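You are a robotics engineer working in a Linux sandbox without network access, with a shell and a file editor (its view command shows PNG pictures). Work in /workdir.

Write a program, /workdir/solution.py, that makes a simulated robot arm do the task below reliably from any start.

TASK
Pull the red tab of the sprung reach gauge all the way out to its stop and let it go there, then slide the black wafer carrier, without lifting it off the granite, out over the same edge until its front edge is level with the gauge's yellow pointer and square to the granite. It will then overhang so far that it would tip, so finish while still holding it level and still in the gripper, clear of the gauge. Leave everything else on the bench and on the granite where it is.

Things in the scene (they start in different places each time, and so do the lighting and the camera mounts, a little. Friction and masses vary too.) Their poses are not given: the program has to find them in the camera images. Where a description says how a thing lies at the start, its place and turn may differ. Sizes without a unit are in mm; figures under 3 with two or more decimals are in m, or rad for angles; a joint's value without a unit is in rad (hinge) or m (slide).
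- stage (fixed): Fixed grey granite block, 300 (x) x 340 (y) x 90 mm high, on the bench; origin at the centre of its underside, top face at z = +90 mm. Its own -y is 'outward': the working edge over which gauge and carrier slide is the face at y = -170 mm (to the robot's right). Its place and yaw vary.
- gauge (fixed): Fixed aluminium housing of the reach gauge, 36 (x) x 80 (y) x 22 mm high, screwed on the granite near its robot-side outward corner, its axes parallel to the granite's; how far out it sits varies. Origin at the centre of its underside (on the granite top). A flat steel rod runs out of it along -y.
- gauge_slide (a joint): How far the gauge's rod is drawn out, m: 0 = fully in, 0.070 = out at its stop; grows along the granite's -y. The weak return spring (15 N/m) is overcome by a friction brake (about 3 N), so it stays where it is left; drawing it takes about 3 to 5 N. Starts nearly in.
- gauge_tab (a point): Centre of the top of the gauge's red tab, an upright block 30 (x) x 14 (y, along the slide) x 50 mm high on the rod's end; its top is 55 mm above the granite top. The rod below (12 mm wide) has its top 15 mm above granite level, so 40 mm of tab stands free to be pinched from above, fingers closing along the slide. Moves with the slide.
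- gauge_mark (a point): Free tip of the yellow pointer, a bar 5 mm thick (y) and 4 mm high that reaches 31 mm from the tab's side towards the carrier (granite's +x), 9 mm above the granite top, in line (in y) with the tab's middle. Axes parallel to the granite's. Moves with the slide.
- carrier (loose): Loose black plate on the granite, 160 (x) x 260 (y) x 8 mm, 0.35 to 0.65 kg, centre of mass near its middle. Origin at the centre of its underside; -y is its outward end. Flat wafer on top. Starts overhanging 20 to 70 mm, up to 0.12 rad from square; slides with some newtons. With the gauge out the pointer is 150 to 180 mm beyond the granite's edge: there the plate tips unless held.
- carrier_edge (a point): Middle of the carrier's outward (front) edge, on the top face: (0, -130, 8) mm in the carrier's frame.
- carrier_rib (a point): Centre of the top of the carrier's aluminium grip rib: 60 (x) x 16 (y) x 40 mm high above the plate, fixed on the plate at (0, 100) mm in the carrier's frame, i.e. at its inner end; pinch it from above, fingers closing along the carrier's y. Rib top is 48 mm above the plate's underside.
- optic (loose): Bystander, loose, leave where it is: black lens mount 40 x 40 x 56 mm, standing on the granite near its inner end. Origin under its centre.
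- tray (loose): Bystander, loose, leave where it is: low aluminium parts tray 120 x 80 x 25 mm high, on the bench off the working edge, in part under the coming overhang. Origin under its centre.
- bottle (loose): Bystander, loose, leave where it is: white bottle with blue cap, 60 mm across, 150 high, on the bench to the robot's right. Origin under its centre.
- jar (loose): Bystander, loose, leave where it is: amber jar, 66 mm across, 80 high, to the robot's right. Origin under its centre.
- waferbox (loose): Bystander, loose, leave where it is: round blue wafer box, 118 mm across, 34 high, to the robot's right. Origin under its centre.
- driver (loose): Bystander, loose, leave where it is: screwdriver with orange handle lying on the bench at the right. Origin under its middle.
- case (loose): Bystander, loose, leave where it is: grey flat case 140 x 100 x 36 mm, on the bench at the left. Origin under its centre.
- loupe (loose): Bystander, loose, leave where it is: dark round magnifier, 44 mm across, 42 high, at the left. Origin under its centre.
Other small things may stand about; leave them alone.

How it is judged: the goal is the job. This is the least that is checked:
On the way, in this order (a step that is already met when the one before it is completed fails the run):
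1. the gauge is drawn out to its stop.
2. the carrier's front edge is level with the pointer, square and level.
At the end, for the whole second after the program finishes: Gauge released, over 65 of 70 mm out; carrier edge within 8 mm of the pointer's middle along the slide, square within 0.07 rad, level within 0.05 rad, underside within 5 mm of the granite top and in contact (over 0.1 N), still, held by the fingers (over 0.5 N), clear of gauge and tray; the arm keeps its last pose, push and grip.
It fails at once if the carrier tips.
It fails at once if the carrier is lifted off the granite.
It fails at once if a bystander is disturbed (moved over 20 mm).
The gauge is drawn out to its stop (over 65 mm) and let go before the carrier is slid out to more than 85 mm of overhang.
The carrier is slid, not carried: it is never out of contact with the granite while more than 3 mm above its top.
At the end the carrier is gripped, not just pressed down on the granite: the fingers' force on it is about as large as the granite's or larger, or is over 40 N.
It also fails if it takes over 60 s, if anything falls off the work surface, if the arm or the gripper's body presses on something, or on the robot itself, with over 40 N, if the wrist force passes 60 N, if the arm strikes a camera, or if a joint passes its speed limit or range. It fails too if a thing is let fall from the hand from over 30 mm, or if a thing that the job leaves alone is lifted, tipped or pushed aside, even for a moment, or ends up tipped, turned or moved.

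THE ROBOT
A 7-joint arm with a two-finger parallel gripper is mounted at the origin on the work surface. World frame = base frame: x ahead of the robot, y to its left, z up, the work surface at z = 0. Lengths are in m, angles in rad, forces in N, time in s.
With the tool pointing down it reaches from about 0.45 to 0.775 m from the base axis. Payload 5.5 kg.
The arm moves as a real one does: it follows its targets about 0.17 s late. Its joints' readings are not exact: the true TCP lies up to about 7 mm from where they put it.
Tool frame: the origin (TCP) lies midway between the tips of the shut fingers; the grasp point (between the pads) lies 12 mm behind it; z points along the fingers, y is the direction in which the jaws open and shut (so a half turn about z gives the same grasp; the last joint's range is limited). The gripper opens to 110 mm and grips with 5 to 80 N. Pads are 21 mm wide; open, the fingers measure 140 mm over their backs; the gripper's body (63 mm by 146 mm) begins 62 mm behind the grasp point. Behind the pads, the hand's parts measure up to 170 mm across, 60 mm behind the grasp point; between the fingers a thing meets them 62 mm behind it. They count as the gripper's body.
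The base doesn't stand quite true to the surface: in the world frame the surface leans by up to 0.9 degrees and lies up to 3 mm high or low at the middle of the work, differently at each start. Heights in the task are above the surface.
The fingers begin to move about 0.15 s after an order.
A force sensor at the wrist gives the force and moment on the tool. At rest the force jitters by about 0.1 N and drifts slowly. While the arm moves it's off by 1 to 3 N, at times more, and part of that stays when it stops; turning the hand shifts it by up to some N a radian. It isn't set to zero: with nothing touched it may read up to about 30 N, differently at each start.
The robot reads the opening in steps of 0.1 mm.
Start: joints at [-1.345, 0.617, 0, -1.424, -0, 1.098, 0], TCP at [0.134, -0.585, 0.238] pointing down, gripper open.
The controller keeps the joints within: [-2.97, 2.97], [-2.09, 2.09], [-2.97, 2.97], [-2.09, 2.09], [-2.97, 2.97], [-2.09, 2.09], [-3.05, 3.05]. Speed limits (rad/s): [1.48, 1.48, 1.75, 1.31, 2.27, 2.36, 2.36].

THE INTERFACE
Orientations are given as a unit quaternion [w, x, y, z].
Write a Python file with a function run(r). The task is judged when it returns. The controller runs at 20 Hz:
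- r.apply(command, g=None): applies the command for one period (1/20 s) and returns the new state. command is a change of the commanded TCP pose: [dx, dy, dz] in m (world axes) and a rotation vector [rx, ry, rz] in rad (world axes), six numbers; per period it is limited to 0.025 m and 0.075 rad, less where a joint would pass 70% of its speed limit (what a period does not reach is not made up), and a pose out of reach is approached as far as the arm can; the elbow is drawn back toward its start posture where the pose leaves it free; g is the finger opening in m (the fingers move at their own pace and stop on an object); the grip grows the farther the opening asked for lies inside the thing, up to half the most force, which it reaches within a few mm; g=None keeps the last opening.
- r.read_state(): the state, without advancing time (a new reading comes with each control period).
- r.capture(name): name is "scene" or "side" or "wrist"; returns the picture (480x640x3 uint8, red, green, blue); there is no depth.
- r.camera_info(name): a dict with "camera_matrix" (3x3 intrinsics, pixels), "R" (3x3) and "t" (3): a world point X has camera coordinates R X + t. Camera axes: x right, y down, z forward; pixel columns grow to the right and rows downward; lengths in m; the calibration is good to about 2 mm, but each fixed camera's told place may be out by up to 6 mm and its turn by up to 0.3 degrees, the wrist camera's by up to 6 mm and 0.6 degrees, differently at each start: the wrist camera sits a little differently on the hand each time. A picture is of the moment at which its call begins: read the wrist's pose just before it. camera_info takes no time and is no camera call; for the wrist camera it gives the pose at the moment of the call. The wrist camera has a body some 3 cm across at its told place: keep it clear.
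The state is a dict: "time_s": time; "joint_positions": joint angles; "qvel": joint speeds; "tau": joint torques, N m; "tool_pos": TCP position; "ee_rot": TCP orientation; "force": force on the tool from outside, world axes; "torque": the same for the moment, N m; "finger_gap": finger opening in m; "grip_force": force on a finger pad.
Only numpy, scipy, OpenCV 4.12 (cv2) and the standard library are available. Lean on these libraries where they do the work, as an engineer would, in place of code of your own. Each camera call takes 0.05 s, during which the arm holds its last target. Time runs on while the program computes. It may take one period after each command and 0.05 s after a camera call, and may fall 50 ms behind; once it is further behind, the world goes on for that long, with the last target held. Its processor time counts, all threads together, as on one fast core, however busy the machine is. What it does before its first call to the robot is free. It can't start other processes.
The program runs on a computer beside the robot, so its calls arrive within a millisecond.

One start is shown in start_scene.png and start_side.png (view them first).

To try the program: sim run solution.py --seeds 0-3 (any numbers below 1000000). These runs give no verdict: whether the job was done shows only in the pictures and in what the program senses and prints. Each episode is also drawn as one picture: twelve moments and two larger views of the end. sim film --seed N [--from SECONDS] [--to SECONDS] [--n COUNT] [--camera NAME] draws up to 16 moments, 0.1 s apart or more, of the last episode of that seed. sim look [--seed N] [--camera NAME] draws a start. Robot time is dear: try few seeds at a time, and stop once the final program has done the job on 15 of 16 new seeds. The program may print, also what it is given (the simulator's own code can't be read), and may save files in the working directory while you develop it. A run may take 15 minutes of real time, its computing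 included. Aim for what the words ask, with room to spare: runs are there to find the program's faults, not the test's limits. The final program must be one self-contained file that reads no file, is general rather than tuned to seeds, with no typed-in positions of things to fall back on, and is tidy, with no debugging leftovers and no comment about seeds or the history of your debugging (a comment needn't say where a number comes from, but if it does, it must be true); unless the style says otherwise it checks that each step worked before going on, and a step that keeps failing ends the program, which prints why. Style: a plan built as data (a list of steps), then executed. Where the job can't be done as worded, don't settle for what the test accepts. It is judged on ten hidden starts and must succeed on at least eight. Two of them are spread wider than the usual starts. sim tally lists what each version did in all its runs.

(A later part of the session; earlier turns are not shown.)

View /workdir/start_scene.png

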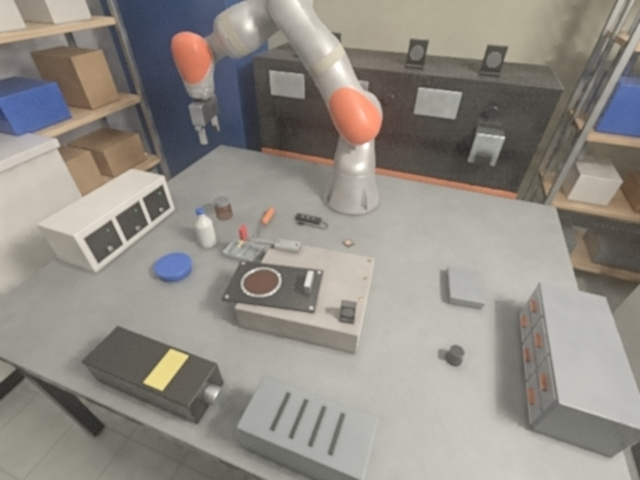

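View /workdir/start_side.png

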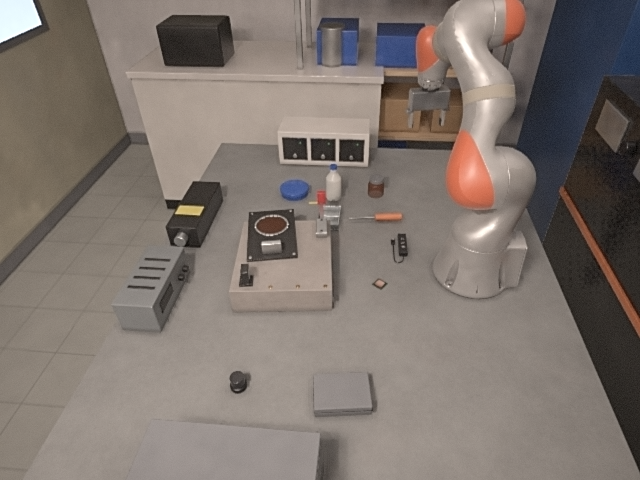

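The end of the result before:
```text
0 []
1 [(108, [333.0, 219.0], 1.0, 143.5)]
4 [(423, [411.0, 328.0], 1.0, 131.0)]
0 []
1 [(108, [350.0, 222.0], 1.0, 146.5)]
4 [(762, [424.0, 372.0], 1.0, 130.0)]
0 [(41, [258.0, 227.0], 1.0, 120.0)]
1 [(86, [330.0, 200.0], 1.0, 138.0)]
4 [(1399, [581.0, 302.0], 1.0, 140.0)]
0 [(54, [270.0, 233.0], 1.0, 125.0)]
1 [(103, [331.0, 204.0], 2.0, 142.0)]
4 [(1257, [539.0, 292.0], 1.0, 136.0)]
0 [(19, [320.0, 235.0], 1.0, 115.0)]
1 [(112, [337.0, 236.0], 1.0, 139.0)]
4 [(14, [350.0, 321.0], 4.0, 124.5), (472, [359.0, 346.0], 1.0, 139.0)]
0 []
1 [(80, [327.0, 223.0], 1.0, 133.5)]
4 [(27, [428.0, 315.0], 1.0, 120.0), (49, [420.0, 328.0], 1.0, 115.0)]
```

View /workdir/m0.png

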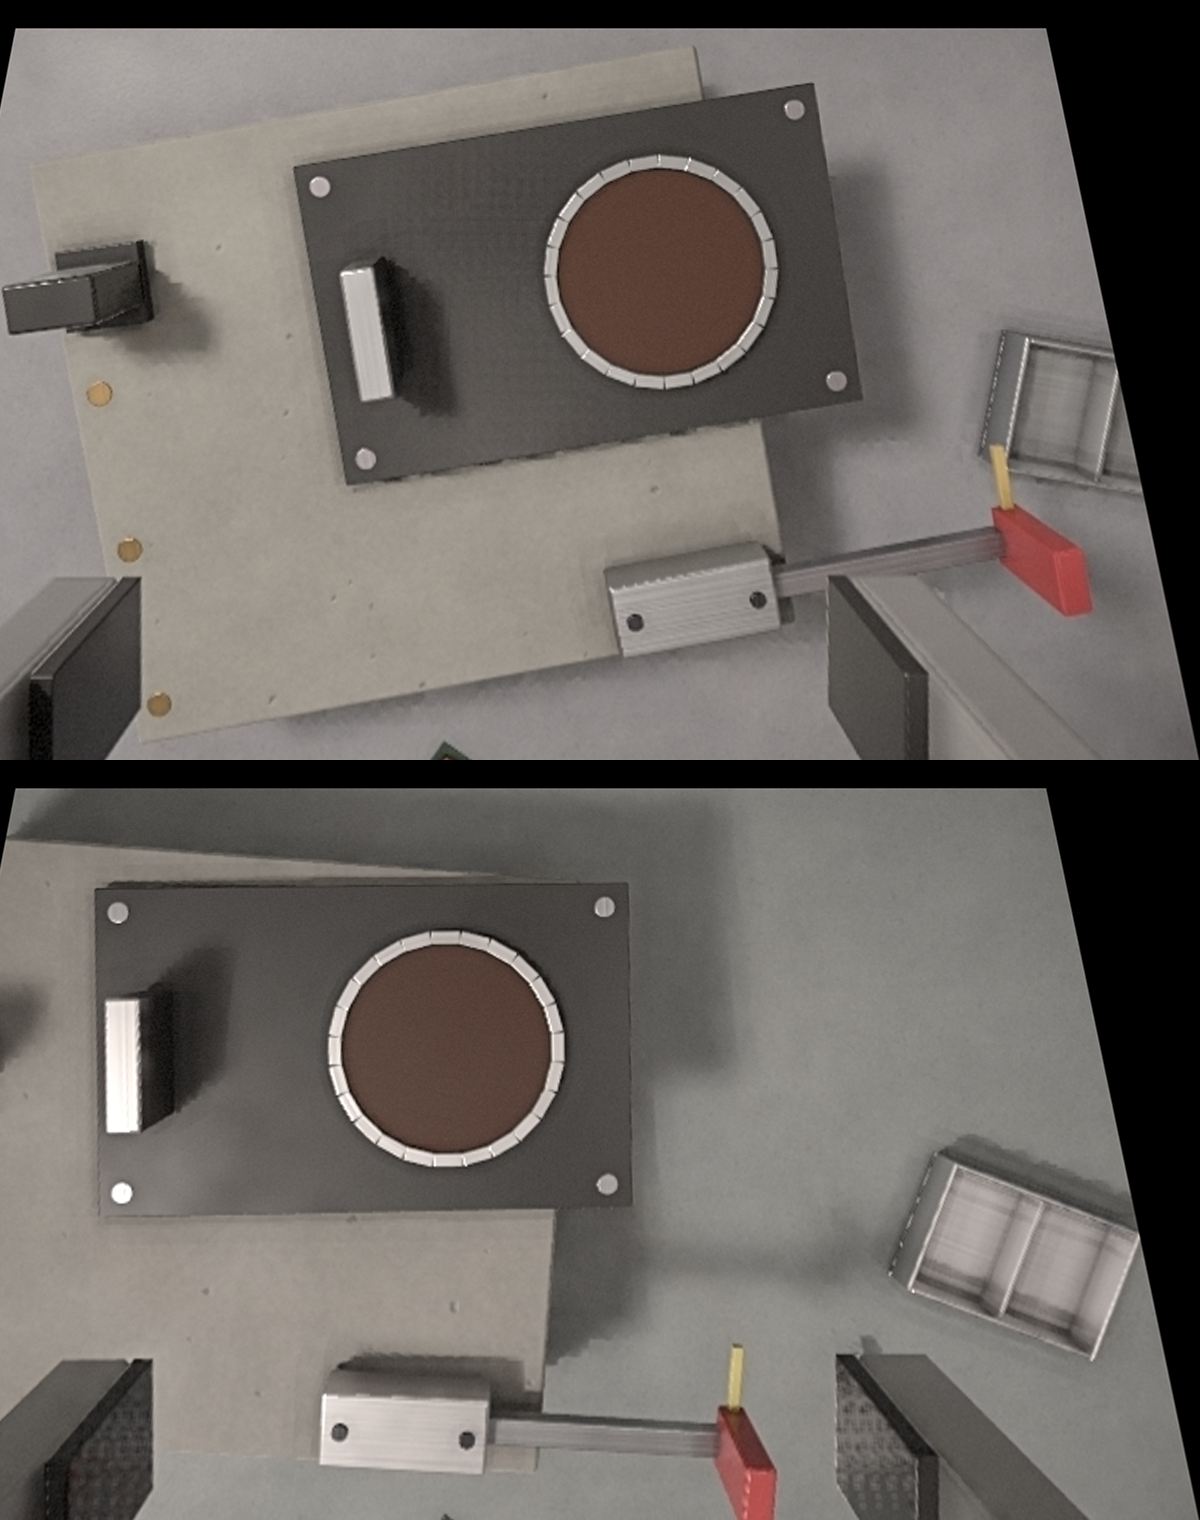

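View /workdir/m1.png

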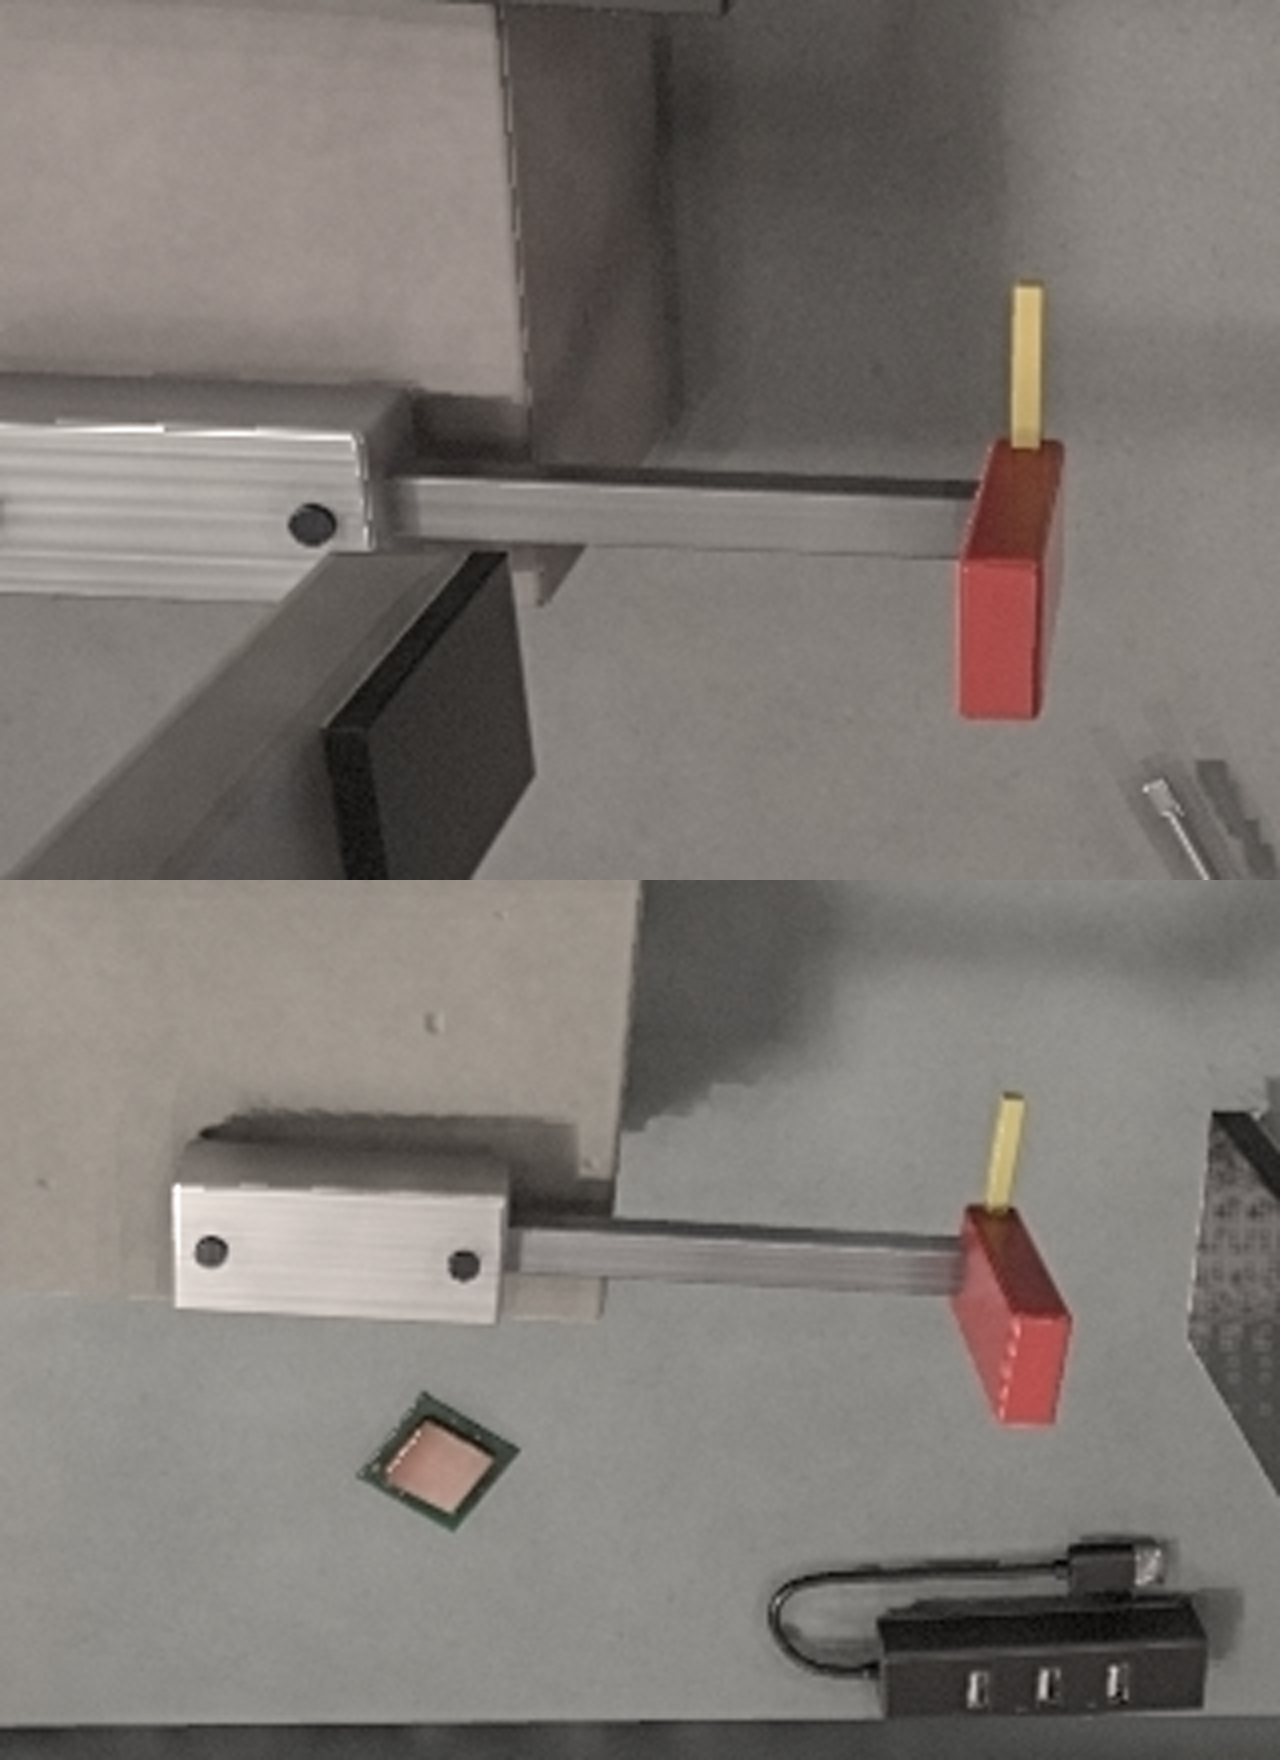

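```bash
cd /workdir; cat > a_vision.py <<'E'
"""Draw the reach gauge out to its stop, then slide the wafer carrier out to the pointer.

An edge model of granite, gauge and carrier is fitted to the camera pictures; the same fit
corrects the cameras' told poses. The gauge's stop is found by touch, and the carrier is slid
under a light, regulated downward push. The job is the list PLAN at the end of the file.

Unless named "world", coordinates are in the granite's frame: origin at the centre of its top
face, -y outward. Units are m, rad, N and s.
"""
from collections import namedtuple

import cv2
import numpy as np
from scipy.optimize import least_squares
from scipy.spatial.transform import Rotation

cv2.setNumThreads(1)

# ---------------------------------------------------------------- the things

GRANITE_HEIGHT = 0.090
GRANITE_EDGE_Y = -0.170
GAUGE_TRAVEL = 0.070
GAUGE_X = -0.125                 # rough place of the gauge's axis; the fit refines it
HOUSING_TO_TAB = 0.158           # roughly, centre to centre, with the rod nearly in
TAB_TOP = 0.055
POINTER_REACH = 0.046            # from the gauge's axis to the pointer's tip
CARRIER_HALF_WIDTH = 0.080
CARRIER_EDGE = np.array([0.0, -0.130, 0.008])
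CARRIER_RIB = np.array([0.0, 0.100, 0.048])
RING_CENTRE = np.array([0.0, -0.040, 0.011])
RING_RADII = (0.051, 0.057)

X, Y, Z = np.eye(3)


class StepFailed(Exception):
    """A step did not do what it should; the message says why."""


def require(condition, why):
    if not condition:
        raise StepFailed(why)


def turn(rotvec):
    return cv2.Rodrigues(np.asarray(rotvec, float))[0]


# ---------------------------------------------------------------- the edge model

# Layout of the parameter vector. A pose is x, y, z, tilt about x, tilt about y, yaw.
GRANITE = np.arange(0, 6)        # pose in the world
HOUSING = np.arange(6, 8)        # x, y
TAB_Y = 8
CARRIER = np.arange(9, 15)       # pose
CAMERA = {"wrist": np.arange(15, 21), "scene": np.arange(21, 27), "side": np.arange(27, 33)}
N_PARAMS = 33                    # each camera has a shift and a turn, in its own axes
IN_PLANE = [0, 1, 5]
YAW = 5

PARTS = ("granite", "housing", "slide", "carrier")
GREY, RED, YELLOW = range(3)
BRIGHTER, DARKER, EITHER = 1, -1, 0


def pose_of(six):
    return turn([six[3], six[4], 0.0]) @ turn(six[5] * Z), six[:3]


def part_poses(params):
    """World rotation and origin of each of PARTS."""
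    rot, origin = pose_of(params[GRANITE])
    x, y = params[HOUSING]
    carrier_rot, carrier_origin = pose_of(params[CARRIER])
    return (np.array([rot, rot, rot, rot @ carrier_rot]),
            origin + np.array([[0, 0, 0], [x, y, 0], [x, params[TAB_Y], 0], carrier_origin]) @ rot.T)


def to_world(params, part, point):
    rots, origins = part_poses(params)
    return rots[PARTS.index(part)] @ point + origins[PARTS.index(part)]


# One record per sample point on an edge. `face` and `out` are the normals of the two faces that
# meet there; `sign` says how the inside compares with the outside in the picture's `channel`;
# a `crease` shows even when both faces are in sight.
EDGE = np.dtype([("part", int), ("point", float, 3), ("face", float, 3), ("out", float, 3),
                 ("channel", int), ("sign", int), ("crease", bool)])
Box = namedtuple("Box", "part low high")


def box_edges(box, spacing, channel=GREY, sign=EITHER, crease=True):
    """Samples on the top edges of a grey box, or on all the edges of a coloured one."""
    low, high = np.array(box.low), np.array(box.high)
    centre, half = (low + high) / 2, (high - low) / 2
    sides = (X, Y, -X, -Y)
    pairs = [(Z, side) for side in sides]
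    if channel != GREY:
        pairs += [(-Z, side) for side in sides] + [(a, b) for a in (X, -X) for b in (Y, -Y)]
    rows = []
    for face, out in pairs:
        along = np.abs(np.cross(face, out))
        reach = half @ along - 0.002
        for s in np.linspace(-reach, reach, 2 + int(2 * reach / spacing)):
            point = centre + (face + out) * half + s * along
            rows.append((PARTS.index(box.part), point, face, out, channel, sign, crease))
    return np.array(rows, EDGE)


def circle_edges(part, centre, radius, count, sign):
    angles = np.linspace(0, 2 * np.pi, count, endpoint=False) + 0.1
    return np.array([(PARTS.index(part), centre + radius * out, Z, out, GREY, sign, True)
                     for out in np.outer(np.cos(angles), X) + np.outer(np.sin(angles), Y)], EDGE)


BOXES = {
    "granite": Box("granite", (-0.150, -0.170, -0.090), (0.150, 0.170, 0.0)),
    "housing": Box("housing", (-0.018, -0.040, 0.0), (0.018, 0.040, 0.022)),
    "rod": Box("slide", (-0.006, 0.007, 0.007), (0.006, 0.110, 0.015)),
    "tab": Box("slide", (-0.015, -0.007, 0.005), (0.015, 0.007, TAB_TOP)),
    "pointer": Box("slide", (0.015, -0.0025, 0.007), (POINTER_REACH, 0.0025, 0.011)),
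    "plate": Box("carrier", (-0.080, -0.130, 0.0), (0.080, 0.130, 0.008)),
    "rib": Box("carrier", (-0.030, 0.092, 0.008), (0.030, 0.108, 0.048)),
}
EDGES = np.concatenate([
    box_edges(BOXES["granite"], 0.008),
    box_edges(BOXES["housing"], 0.005),
    box_edges(BOXES["rod"], 0.005),
    box_edges(BOXES["tab"], 0.003, RED, BRIGHTER, crease=False),
    box_edges(BOXES["pointer"], 0.003, YELLOW, BRIGHTER, crease=False),
    box_edges(BOXES["plate"], 0.008, crease=False),
    box_edges(BOXES["rib"], 0.006),
    circle_edges("carrier", RING_CENTRE, RING_RADII[0], 48, DARKER),
    circle_edges("carrier", RING_CENTRE, RING_RADII[1], 48, BRIGHTER),
    *[circle_edges("carrier", np.array([x, y, 0.009]), 0.005, 12, BRIGHTER)
      for x in (-0.068, 0.068) for y in (-0.118, 0.118)],
    *[circle_edges("housing", np.array([0.0, y, 0.023]), 0.004, 12, DARKER)
      for y in (-0.030, 0.030)],
])


def edges_of(*parts):
    return EDGES[np.isin(EDGES["part"], [PARTS.index(part) for part in parts])]


def place(edges, poses, field="point"):
    """World coordinates of the edges' points, or of one of their direction fields."""
    rots, origins = poses
    turned = np.einsum("nij,nj->ni", rots[edges["part"]], edges[field])
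    return turned + origins[edges["part"]] if field == "point" else turned


def hidden_by(low, high, rot, origin, eye, points):
    """Which points the box low..high, posed at rot, origin, hides from the eye."""
    start = (eye - origin) @ rot
    rays = (points - eye) @ rot + 1e-12
    a, b = (np.asarray(low) - start) / rays, (np.asarray(high) - start) / rays
    enter, leave = np.minimum(a, b).max(axis=1), np.maximum(a, b).min(axis=1)
    return (enter < leave) & (leave > 0) & (enter < 0.995)


def hand_boxes(gap):
    """Generous boxes round the gripper's body and fingers, in the tool's frame."""
    near, far = gap / 2 - 0.006, gap / 2 + 0.022
    return [((-0.040, -0.090, -0.300), (0.040, 0.090, -0.068)),
            ((-0.017, near, -0.080), (0.017, far, 0.004)),
            ((-0.017, -far, -0.080), (0.017, -near, 0.004))]


class View:
    """One picture, with the told camera pose and where the hand was."""

    def __init__(self, name, picture, info, tool_rot, tool_pos, gap):
        self.name = name
        self.matrix, self.rot, self.shift = (np.array(info[k], float)
                                             for k in ("camera_matrix", "R", "t"))
        self.hand = [(low, high, tool_rot, tool_pos) for low, high in hand_boxes(gap)]
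        red, green, blue = cv2.split(cv2.GaussianBlur(picture.astype(np.float32), (0, 0), 0.7))
        redness = np.maximum(red - green - 1.5 * np.abs(green - blue), 0)
        yellowness = np.maximum(np.minimum(red, green) - blue, 0)
        self.channels = ((red + green + blue) / 3, redness, yellowness)

    def camera(self, params):
        """Corrected world-to-camera rotation and shift."""
        correction = params[CAMERA[self.name]]
        rot = turn(correction[3:])
        return rot @ self.rot, rot @ self.shift + correction[:3]

    def project(self, params, points):
        rot, shift = self.camera(params)
        pixels = (points @ rot.T + shift) @ self.matrix.T
        return pixels[..., :2] / pixels[..., 2:]

    def sample(self, channel, pixels):
        return cv2.remap(self.channels[channel], pixels.astype(np.float32), None,
                         cv2.INTER_LINEAR, borderMode=cv2.BORDER_REPLICATE)

    def in_frame(self, pixels, margin=0):
        size = np.array(self.channels[GREY].shape[::-1])
        return np.all((pixels >= margin) & (pixels < size - margin), axis=-1)

    def plan_view(self, params, channel, grid):
        """The picture resampled at a grid of world points; zero outside its frame."""
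        pixels = self.project(params, grid)
        return self.sample(channel, pixels) * self.in_frame(pixels)

    def visible(self, params, edges):
        """Those of the edges that should show in this picture."""
        poses = part_poses(params)
        rot, shift = self.camera(params)
        eye = -rot.T @ shift
        points = place(edges, poses)
        face, out = (np.sum(place(edges, poses, k) * (eye - points), axis=1) > 0
                     for k in ("face", "out"))
        keep = (face != out) | (face & edges["crease"])
        keep &= self.in_frame(self.project(params, points), 5)
        things = [(np.add(box.low, 0.001), np.subtract(box.high, 0.001),
                   poses[0][PARTS.index(box.part)], poses[1][PARTS.index(box.part)])
                  for box in BOXES.values()]
        for box in things + self.hand:
            keep &= ~hidden_by(*box, eye, points)
        return edges[keep]

    def outline(self, params, edges):
        """Pixel and outward unit normal of each edge sample."""
        poses = part_poses(params)
        points, face, out = (place(edges, poses, k) for k in ("point", "face", "out"))
        pixels = self.project(params, points)
        along = self.project(params, points + 1e-3 * np.cross(face, out)) - pixels
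        outward = self.project(params, points + 1e-3 * out) - pixels
        normals = along[:, ::-1] * [1, -1] / np.linalg.norm(along, axis=1, keepdims=True)
        return pixels, normals * np.where(np.sum(normals * outward, axis=1) < 0, -1, 1)[:, None]

    def contrast(self, edges, pixels, normals, step=1.0):
        """Contrast of the expected sign across each edge, at trial pixels (edge, trial, 2)."""
        result = np.zeros(pixels.shape[:2])
        for channel in np.unique(edges["channel"]):
            rows = edges["channel"] == channel
            across = step * normals[rows, None]
            result[rows] = (self.sample(channel, pixels[rows] - across)
                            - self.sample(channel, pixels[rows] + across))
        sign = edges["sign"][:, None]
        return np.where(sign == EITHER, np.abs(result), np.maximum(sign * result, 0))


# ---------------------------------------------------------------- fitting the model

MIN_CONTRAST = 5.0


def evidence(contrast):
    """Summed over the edges, saturating so that a few strong ones cannot outvote the rest."""
    return np.sum(contrast / (contrast + 15.0), axis=0)


def best_of(view, candidates, edges):
    """The candidate parameter vector whose edges agree best with the picture."""
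    def score(params):
        pixels, normals = view.outline(params, edges)
        contrast = view.contrast(edges, pixels[:, None], normals, step=2.0)
        return evidence(contrast * view.in_frame(pixels)[:, None])[0]
    return max(candidates, key=score)


def best_offset(view, params, edges, reach):
    """The pixel shift, up to `reach`, that lays the edges best on the picture."""
    pixels, normals = view.outline(params, edges)
    steps = np.arange(-reach, reach + 0.1, 1.5)
    offsets = np.stack(np.meshgrid(steps, steps), axis=-1).reshape(-1, 2)
    contrast = view.contrast(edges, pixels[:, None] + offsets, normals, step=1.5)
    return offsets[np.argmax(evidence(contrast))]


def match(view, params, edges, window, offset=0.0):
    """Search across each edge; returns the edges found, their pixels and their normals."""
    pixels, normals = view.outline(params, edges)
    steps = np.arange(-window, window + 0.01, 0.25)
    trials = (pixels + offset)[:, None] + steps[:, None] * normals[:, None]
    contrast = view.contrast(edges, trials, normals)
    peaks = np.zeros_like(contrast)
    inner = contrast[:, 1:-1]
    peaks[:, 1:-1] = inner * ((inner >= contrast[:, :-2]) & (inner >= contrast[:, 2:]))
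    rows, best = np.arange(len(edges)), np.argmax(peaks * np.exp(-(steps / window) ** 2), axis=1)
    found = peaks[rows, best] > MIN_CONTRAST
    return edges[found], trials[rows, best][found], normals[found]


def fit(views, params, prior, sigma, reach=0, windows=(5, 3, 2)):
    """Refine the parameters with a non-zero `sigma`, their spread about `prior`.

    With `reach`, each picture may at first lie that many pixels off the model as a whole.
    """
    params, free = params.copy(), sigma > 0
    shown = [view.visible(params, EDGES) for view in views]
    require(all(len(edges) > 30 for edges in shown), "the work is out of the camera's sight")
    offsets = [best_offset(v, params, e, reach) if reach else 0.0 for v, e in zip(views, shown)]

    def residuals(values):
        params[free] = values
        poses = part_poses(params)
        misses = np.concatenate([
            np.sum((view.project(params, place(edges, poses)) - pixels) * normals, axis=1)
            for view, (edges, pixels, normals) in zip(views, matches)])
        robust = np.sign(misses) * np.sqrt(np.log1p((misses / scale) ** 2))
        return np.concatenate([robust, (values - prior[free]) / sigma[free]])

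    for window in windows:
        matches = [match(v, params, e, window, o) for v, e, o in zip(views, shown, offsets)]
        scale = window / 3 + np.abs(offsets).max() / 2
        params[free] = least_squares(residuals, params[free], x_scale=sigma[free],
                                     ftol=1e-3, max_nfev=6).x
        offsets = [0.0] * len(views)
    return params


def agreement(view, params, part):
    """The share of a part's visible edges that the picture shows where the model has them."""
    edges = view.visible(params, edges_of(part))
    return len(match(view, params, edges, 1.5)[0]) / len(edges) if len(edges) > 10 else 0.0


def world_grid(centre, half_size, cell, height):
    steps = np.arange(-half_size, half_size, cell)
    x, y = np.meshgrid(centre[0] + steps, centre[1] + steps)
    return np.dstack([x, y, np.full_like(x, height)])


def find_tab(views, centre, half_size):
    """World point, at the tab's mid height, that looks reddest in all the views together."""
    cell = 0.003
    grid = world_grid(centre, half_size, cell, GRANITE_HEIGHT + 0.030)
    maps = [cv2.GaussianBlur(view.plan_view(np.zeros(N_PARAMS), RED, grid), (0, 0), 0.008 / cell)
            for view in views]
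    _, peak, _, (column, row) = cv2.minMaxLoc(np.prod(maps, axis=0) ** (1 / len(maps)))
    require(peak > 10, "the red tab was not found")
    return grid[row, column]


def find_ring(view, centre):
    """World centre of the bright ring round the wafer."""
    cell, half = 0.002, 33
    grid = world_grid(centre, 0.36, cell, GRANITE_HEIGHT + RING_CENTRE[2])
    radius = cell * np.hypot(*np.mgrid[-half:half + 1, -half:half + 1])
    off_ring = np.abs(radius - np.mean(RING_RADII))
    template = (off_ring < 0.003).astype(np.float32)
    plan = view.plan_view(np.zeros(N_PARAMS), GREY, grid).astype(np.float32)
    thin = cv2.morphologyEx(plan, cv2.MORPH_TOPHAT, np.ones((7, 7), np.uint8))
    scores = cv2.matchTemplate(np.minimum(thin, 40), template, cv2.TM_CCOEFF)
    _, _, _, (column, row) = cv2.minMaxLoc(scores)
    return grid[row + half, column + half]


def first_guess(view, rough_tab):
    """Search one wrist picture for the whole layout, starting from the tab and the ring."""
    tab = find_tab([view], rough_tab, 0.05)
    ring = find_ring(view, tab)

    def layout(yaw, carrier_yaw, tab_out=0.095):
        params = np.zeros(N_PARAMS)
        tab_y = GRANITE_EDGE_Y - tab_out
        rot = turn(yaw * Z)
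        origin = tab - rot @ [GAUGE_X, tab_y, tab[2] - GRANITE_HEIGHT]
        params[GRANITE] = *origin, 0, 0, yaw
        params[HOUSING] = GAUGE_X, tab_y + HOUSING_TO_TAB
        params[TAB_Y] = tab_y
        carrier = rot.T @ (ring - turn(carrier_yaw * Z) @ RING_CENTRE - origin)
        params[CARRIER] = *carrier[:2], 0, 0, 0, carrier_yaw - yaw
        return params

    yaws = np.arange(-1.2, 1.2, 0.015)
    carrier_yaw = best_of(view, [layout(a, a) for a in yaws], edges_of("carrier"))[GRANITE[YAW]]
    yaws = carrier_yaw + np.arange(-0.25, 0.25, 0.008)
    yaw = best_of(view, [layout(a, carrier_yaw) for a in yaws],
                  edges_of("granite", "housing", "slide"))[GRANITE[YAW]]
    params = best_of(view, [layout(yaw + a, carrier_yaw, out) for a in np.arange(-0.03, 0.031, 0.01)
                            for out in np.arange(0.066, 0.135, 0.003)],
                     edges_of("granite", "housing", "slide"))
    trials = np.tile(params, (21, 1))
    trials[:, HOUSING[1]] += np.linspace(-0.015, 0.015, len(trials))
    return best_of(view, trials, edges_of("housing"))


def layout_sigma():
    """How far the layout and the wrist camera may lie from the first guess."""
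    sigma = np.zeros(N_PARAMS)
    sigma[GRANITE] = 0.03, 0.03, 0.004, 0.008, 0.008, 0.1
    sigma[HOUSING] = sigma[TAB_Y] = 0.02
    sigma[CARRIER[IN_PLANE]] = 0.02, 0.02, 0.1
    sigma[CAMERA["wrist"]] = [0.003] * 3 + [0.005] * 3
    return sigma
E
cat > dbg.py <<'E'
import numpy as np, cv2
from scipy.spatial.transform import Rotation
def mk(S,v):
    n,s,c,im=v
    w=S.View(n,im,c,Rotation.from_quat(s['ee_rot'],scalar_first=True).as_matrix(),s['tool_pos'],s['finger_gap']); w.im=im; return w
def draw(S,v,p,k=2):
    im=cv2.resize(v.im,None,fx=k,fy=k,interpolation=cv2.INTER_CUBIC)
    e=v.visible(p,S.EDGES); px,_=v.outline(p,e)
    for q in px: cv2.circle(im,tuple(np.round((q+.5)*k-.5).astype(int)),1,(0,255,0),-1)
    return im[...,::-1]
E
cat > t1.py <<'E'
import pickle,glob,time,numpy as np,cv2,a_vision as S
from dbg import *
np.set_printoptions(precision=1,suppress=True,linewidth=200)
out=[]
for f in sorted(glob.glob('d/s*.pk')):
    D=pickle.load(open(f,'rb')); V=[mk(S,v) for v in D]
    t=time.process_time()
    tab=S.find_tab(V[:2],(0.55,0),0.45); g=S.first_guess(V[4],tab); t1=time.process_time()
    p=S.fit([V[4]],g,g,S.layout_sigma(),windows=(8,5,3,2)); t2=time.process_time()
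    q=S.fit(V[3:5],p,g,S.layout_sigma(),reach=9)
    print(tab*1e3,t1-t,t2-t1,time.process_time()-t2)
    for x in (g,p,q): print(x[:21]*1e3,round((x[7]-x[8])*1e3,1),[round(S.agreement(V[4],x,k),2) for k in S.PARTS])
    for v in V[:2]:
        sg=np.zeros(33); sg[S.CAMERA[v.name]]=[.004]*3+[.004]*3; sg[S.CARRIER[S.IN_PLANE]]=.01,.01,.05
        z=S.fit([v],q,q,sg,reach=9,windows=(3,2,2)); print(v.name,(z-q)[S.CARRIER]*1e3,z[S.CAMERA[v.name]]*1e3,[round(S.agreement(v,z,k),2) for k in S.PARTS])
    out.append(draw(S,V[4],q))
cv2.imwrite('m0.png',np.vstack([np.hstack(out[i:i+2]) for i in (0,2,4)]))
E
python3 t1.py
```

View /workdir/m0.png

```text
[466. -57. 120.] 0.15297672399999995 0.04927083600000004 0.17268608899999993
[ 471.   254.4   90.     0.     0.   386.  -125.  -117.  -281.    58.7  -79.1    0.     0.     0.   -86.     0.     0.     0.     0.     0.     0. ] 164.0 [0.21, 0.0, 0.7, 0.63]
[ 476.   246.7   92.6    6.8   11.6  309.9  -90.  -117.  -279.3   64.8  -69.2    0.     0.     0.    -2.     0.1    0.4   -1.4   -5.3   -3.3   -0.8] 162.3 [0.91, 0.0, 0.82, 0.96]
[ 477.7  251.    93.1   16.9   12.   303.6  -91.  -117.  -279.8   64.9  -70.3    0.     0.     0.    -7.1    0.1    0.5   -1.7   -5.6    3.2  -10.7] 162.8 [0.88, 0.0, 0.88, 0.95]
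scene [  4.4  -0.9   0.    0.    0.  -20.1] [-3.4 -2.2  7.5 -3.1 -5.6  3.5] [0.35, 0.68, 0.64, 0.95]
side [  2.5  -1.3   0.    0.    0.  -21.6] [  6.8   5.6  -0.8   7.1  -0.5 -11.2] [0.48, 0.8, 0.83, 1.0]
[418. -66. 120.] 0.153205727 0.04490536200000017 0.046942953999999926
[ 506.7  185.4   90.     0.     0.   101.  -125.   -78.  -245.   102.3  -79.1    0.     0.     0.   -86.     0.     0.     0.     0.     0.     0. ] 167.0 [0.22, 0.0, 0.0, 0.37]
[ 503.9  190.5   96.4    7.2   -6.6   58.5 -125.   -78.  -245.   108.4  -82.6    0.     0.     0.   -45.7   -0.     1.1   -3.4    0.8   -4.2   -1.2] 167.0 [0.22, 0.0, 0.0, 0.93]
[ 504.   194.1   97.1   18.4   -3.2   23.3 -125.   -78.  -245.   112.6  -80.8    0.     0.     0.   -22.8   -0.1    1.2   -3.8   -0.7    1.9  -11.6] 167.0 [0.37, 0.0, 0.0, 0.93]
scene [ 4.4  0.3  0.   0.   0.  -9.6] [-1.6 -2.5  3.6  6.   0.1  3.7] [0.14, 0.07, 0.11, 1.0]
side [ 1.5 -0.1  0.   0.   0.  -3.2] [ 1.8  4.1  3.1 -0.7  2.6 -1.7] [0.26, 0.05, 0.04, 1.0]
[ 484. -210.  120.] 0.14806471099999996 0.04276698899999998 0.21287905400000007
[ 561.8   95.    90.     0.     0.   171.  -125.  -121.5 -290.    40.2  -93.8    0.     0.     0.    -6.     0.     0.     0.     0.     0.     0. ] 168.5 [0.43, 0.86, 0.22, 0.49]
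[ 557.7   93.6   92.8   -0.1  -14.8  178.2 -118.9 -119.  -280.7   43.6  -91.7    0.     0.     0.   -16.4    0.     0.5   -1.5    5.2   -0.1   -0.1] 161.7 [0.67, 0.97, 0.86, 0.95]
[ 557.2   91.8   93.     6.   -19.7  169.9 -119.4 -118.3 -281.8   43.9  -91.2    0.     0.     0.   -16.1    0.1    0.6   -1.6    7.1   -2.1   -7.9] 163.5 [0.67, 0.96, 0.9, 0.96]
scene [-2.6 -0.9  0.   0.   0.  -2.6] [-5.3  7.3  4.4  0.6  2.1  6.4] [0.67, 0.8, 0.76, 0.99]
side [-1.8 -1.3  0.   0.   0.  -0.6] [-7.4  3.1  4.4  2.6  4.9  5.8] [0.86, 0.91, 0.83, 1.0]
[ 508. -156.  120.] 0.14703767899999987 0.045752023000000364 0.2073959059999999
[ 642.6   88.4   90.     0.     0.   -78.  -125.  -109.5 -269.    47.1  -79.1    0.     0.     0.    18.     0.     0.     0.     0.     0.     0. ] 159.5 [0.23, 0.76, 0.33, 0.66]
[ 632.8   91.9   91.5    1.4  -15.7  -48.3 -120.8 -109.5 -264.3   53.   -82.4    0.     0.     0.   -13.8   -0.     0.4   -0.8    5.9   -0.6   -0.3] 154.8 [0.77, 0.82, 0.96, 0.95]
[ 631.7   94.1   91.6   10.2  -22.4  -47.6 -121.9 -109.3 -265.5   52.8  -83.3    0.     0.     0.   -18.1   -0.1    0.4   -0.8    8.5    4.3   -1.2] 156.2 [0.77, 0.95, 0.93, 0.91]
scene [-0.1 -3.3  0.   0.   0.  -9.8] [-0.7  7.7 -9.4  1.5  3.5 -1.8] [0.95, 0.85, 0.79, 0.98]
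side [-0.8  0.   0.   0.   0.  -8.8] [-15.5   3.4   7.9  -0.2   0.2  -4.4] [0.99, 0.85, 0.84, 0.98]
[442.  -6. 120.] 0.14742162999999975 0.03621594200000011 0.04925053700000026
[ 546.2  274.9   90.     0.     0.    68.  -125.  -118.5 -272.    73.2  -81.     0.     0.     0.   -38.     0.     0.     0.     0.     0.     0. ] 153.5 [0.93, 0.0, 0.09, 0.84]
[ 550.1  272.4   92.1    8.3  -10.8   49.  -117.6 -118.5 -270.7   69.8  -80.1    0.     0.     0.   -27.5    0.     0.3   -1.2    3.9   -3.8   -1.1] 152.2 [0.79, 0.0, 0.85, 0.91]
[ 555.4  277.5   93.6   25.7   -7.3   25.2 -112.9 -118.5 -271.7   67.2  -77.5    0.     0.     0.    -5.7   -0.     0.5   -1.9    2.3    9.3    0.1] 153.2 [0.97, 0.83, 0.9, 0.94]
scene [  2.3   0.3   0.    0.    0.  -12. ] [-0.4 -4.6  7.   2.2 -6.1  2.7] [0.47, 0.73, 0.6, 0.98]
side [-1.7  0.2  0.   0.   0.  -2.5] [-0.7  3.9  1.4  5.   3.3 -8.1] [0.82, 0.88, 0.85, 0.99]
[466. -66. 120.] 0.1525278649999997 0.057132745999999734 0.20995328299999994
[ 588.5  192.2   90.     0.     0.     2.  -125.   -87.  -257.    65.8  -39.5    0.     0.     0.   -62.     0.     0.     0.     0.     0.     0. ] 170.0 [0.3, 0.42, 0.38, 0.88]
[ 587.4  194.    91.    -2.1    0.6  -17.7 -117.7  -91.7 -256.8   68.3  -40.8    0.     0.     0.   -41.6   -0.     0.2   -0.5   -0.4    0.5    0.2] 165.1 [0.51, 0.24, 0.52, 0.98]
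[ 590.3  196.9   91.3    7.8    1.   -44.  -116.9  -93.6 -258.7   67.9  -40.6    0.     0.     0.   -27.9   -0.     0.2   -0.7   -0.5    7.2  -10.6] 165.1 [0.5, 0.16, 0.51, 0.99]
scene [ -4.6  -3.2   0.    0.    0.  -20.5] [-0.6 -3.3 -2.   1.5 -4.7 -5.2] [0.25, 0.41, 0.65, 0.93]
side [-1.9 -1.3  0.   0.   0.   5.3] [-5.7  2.4 -1.   0.8  6.6  2.5] [0.53, 0.39, 0.24, 1.0]
```

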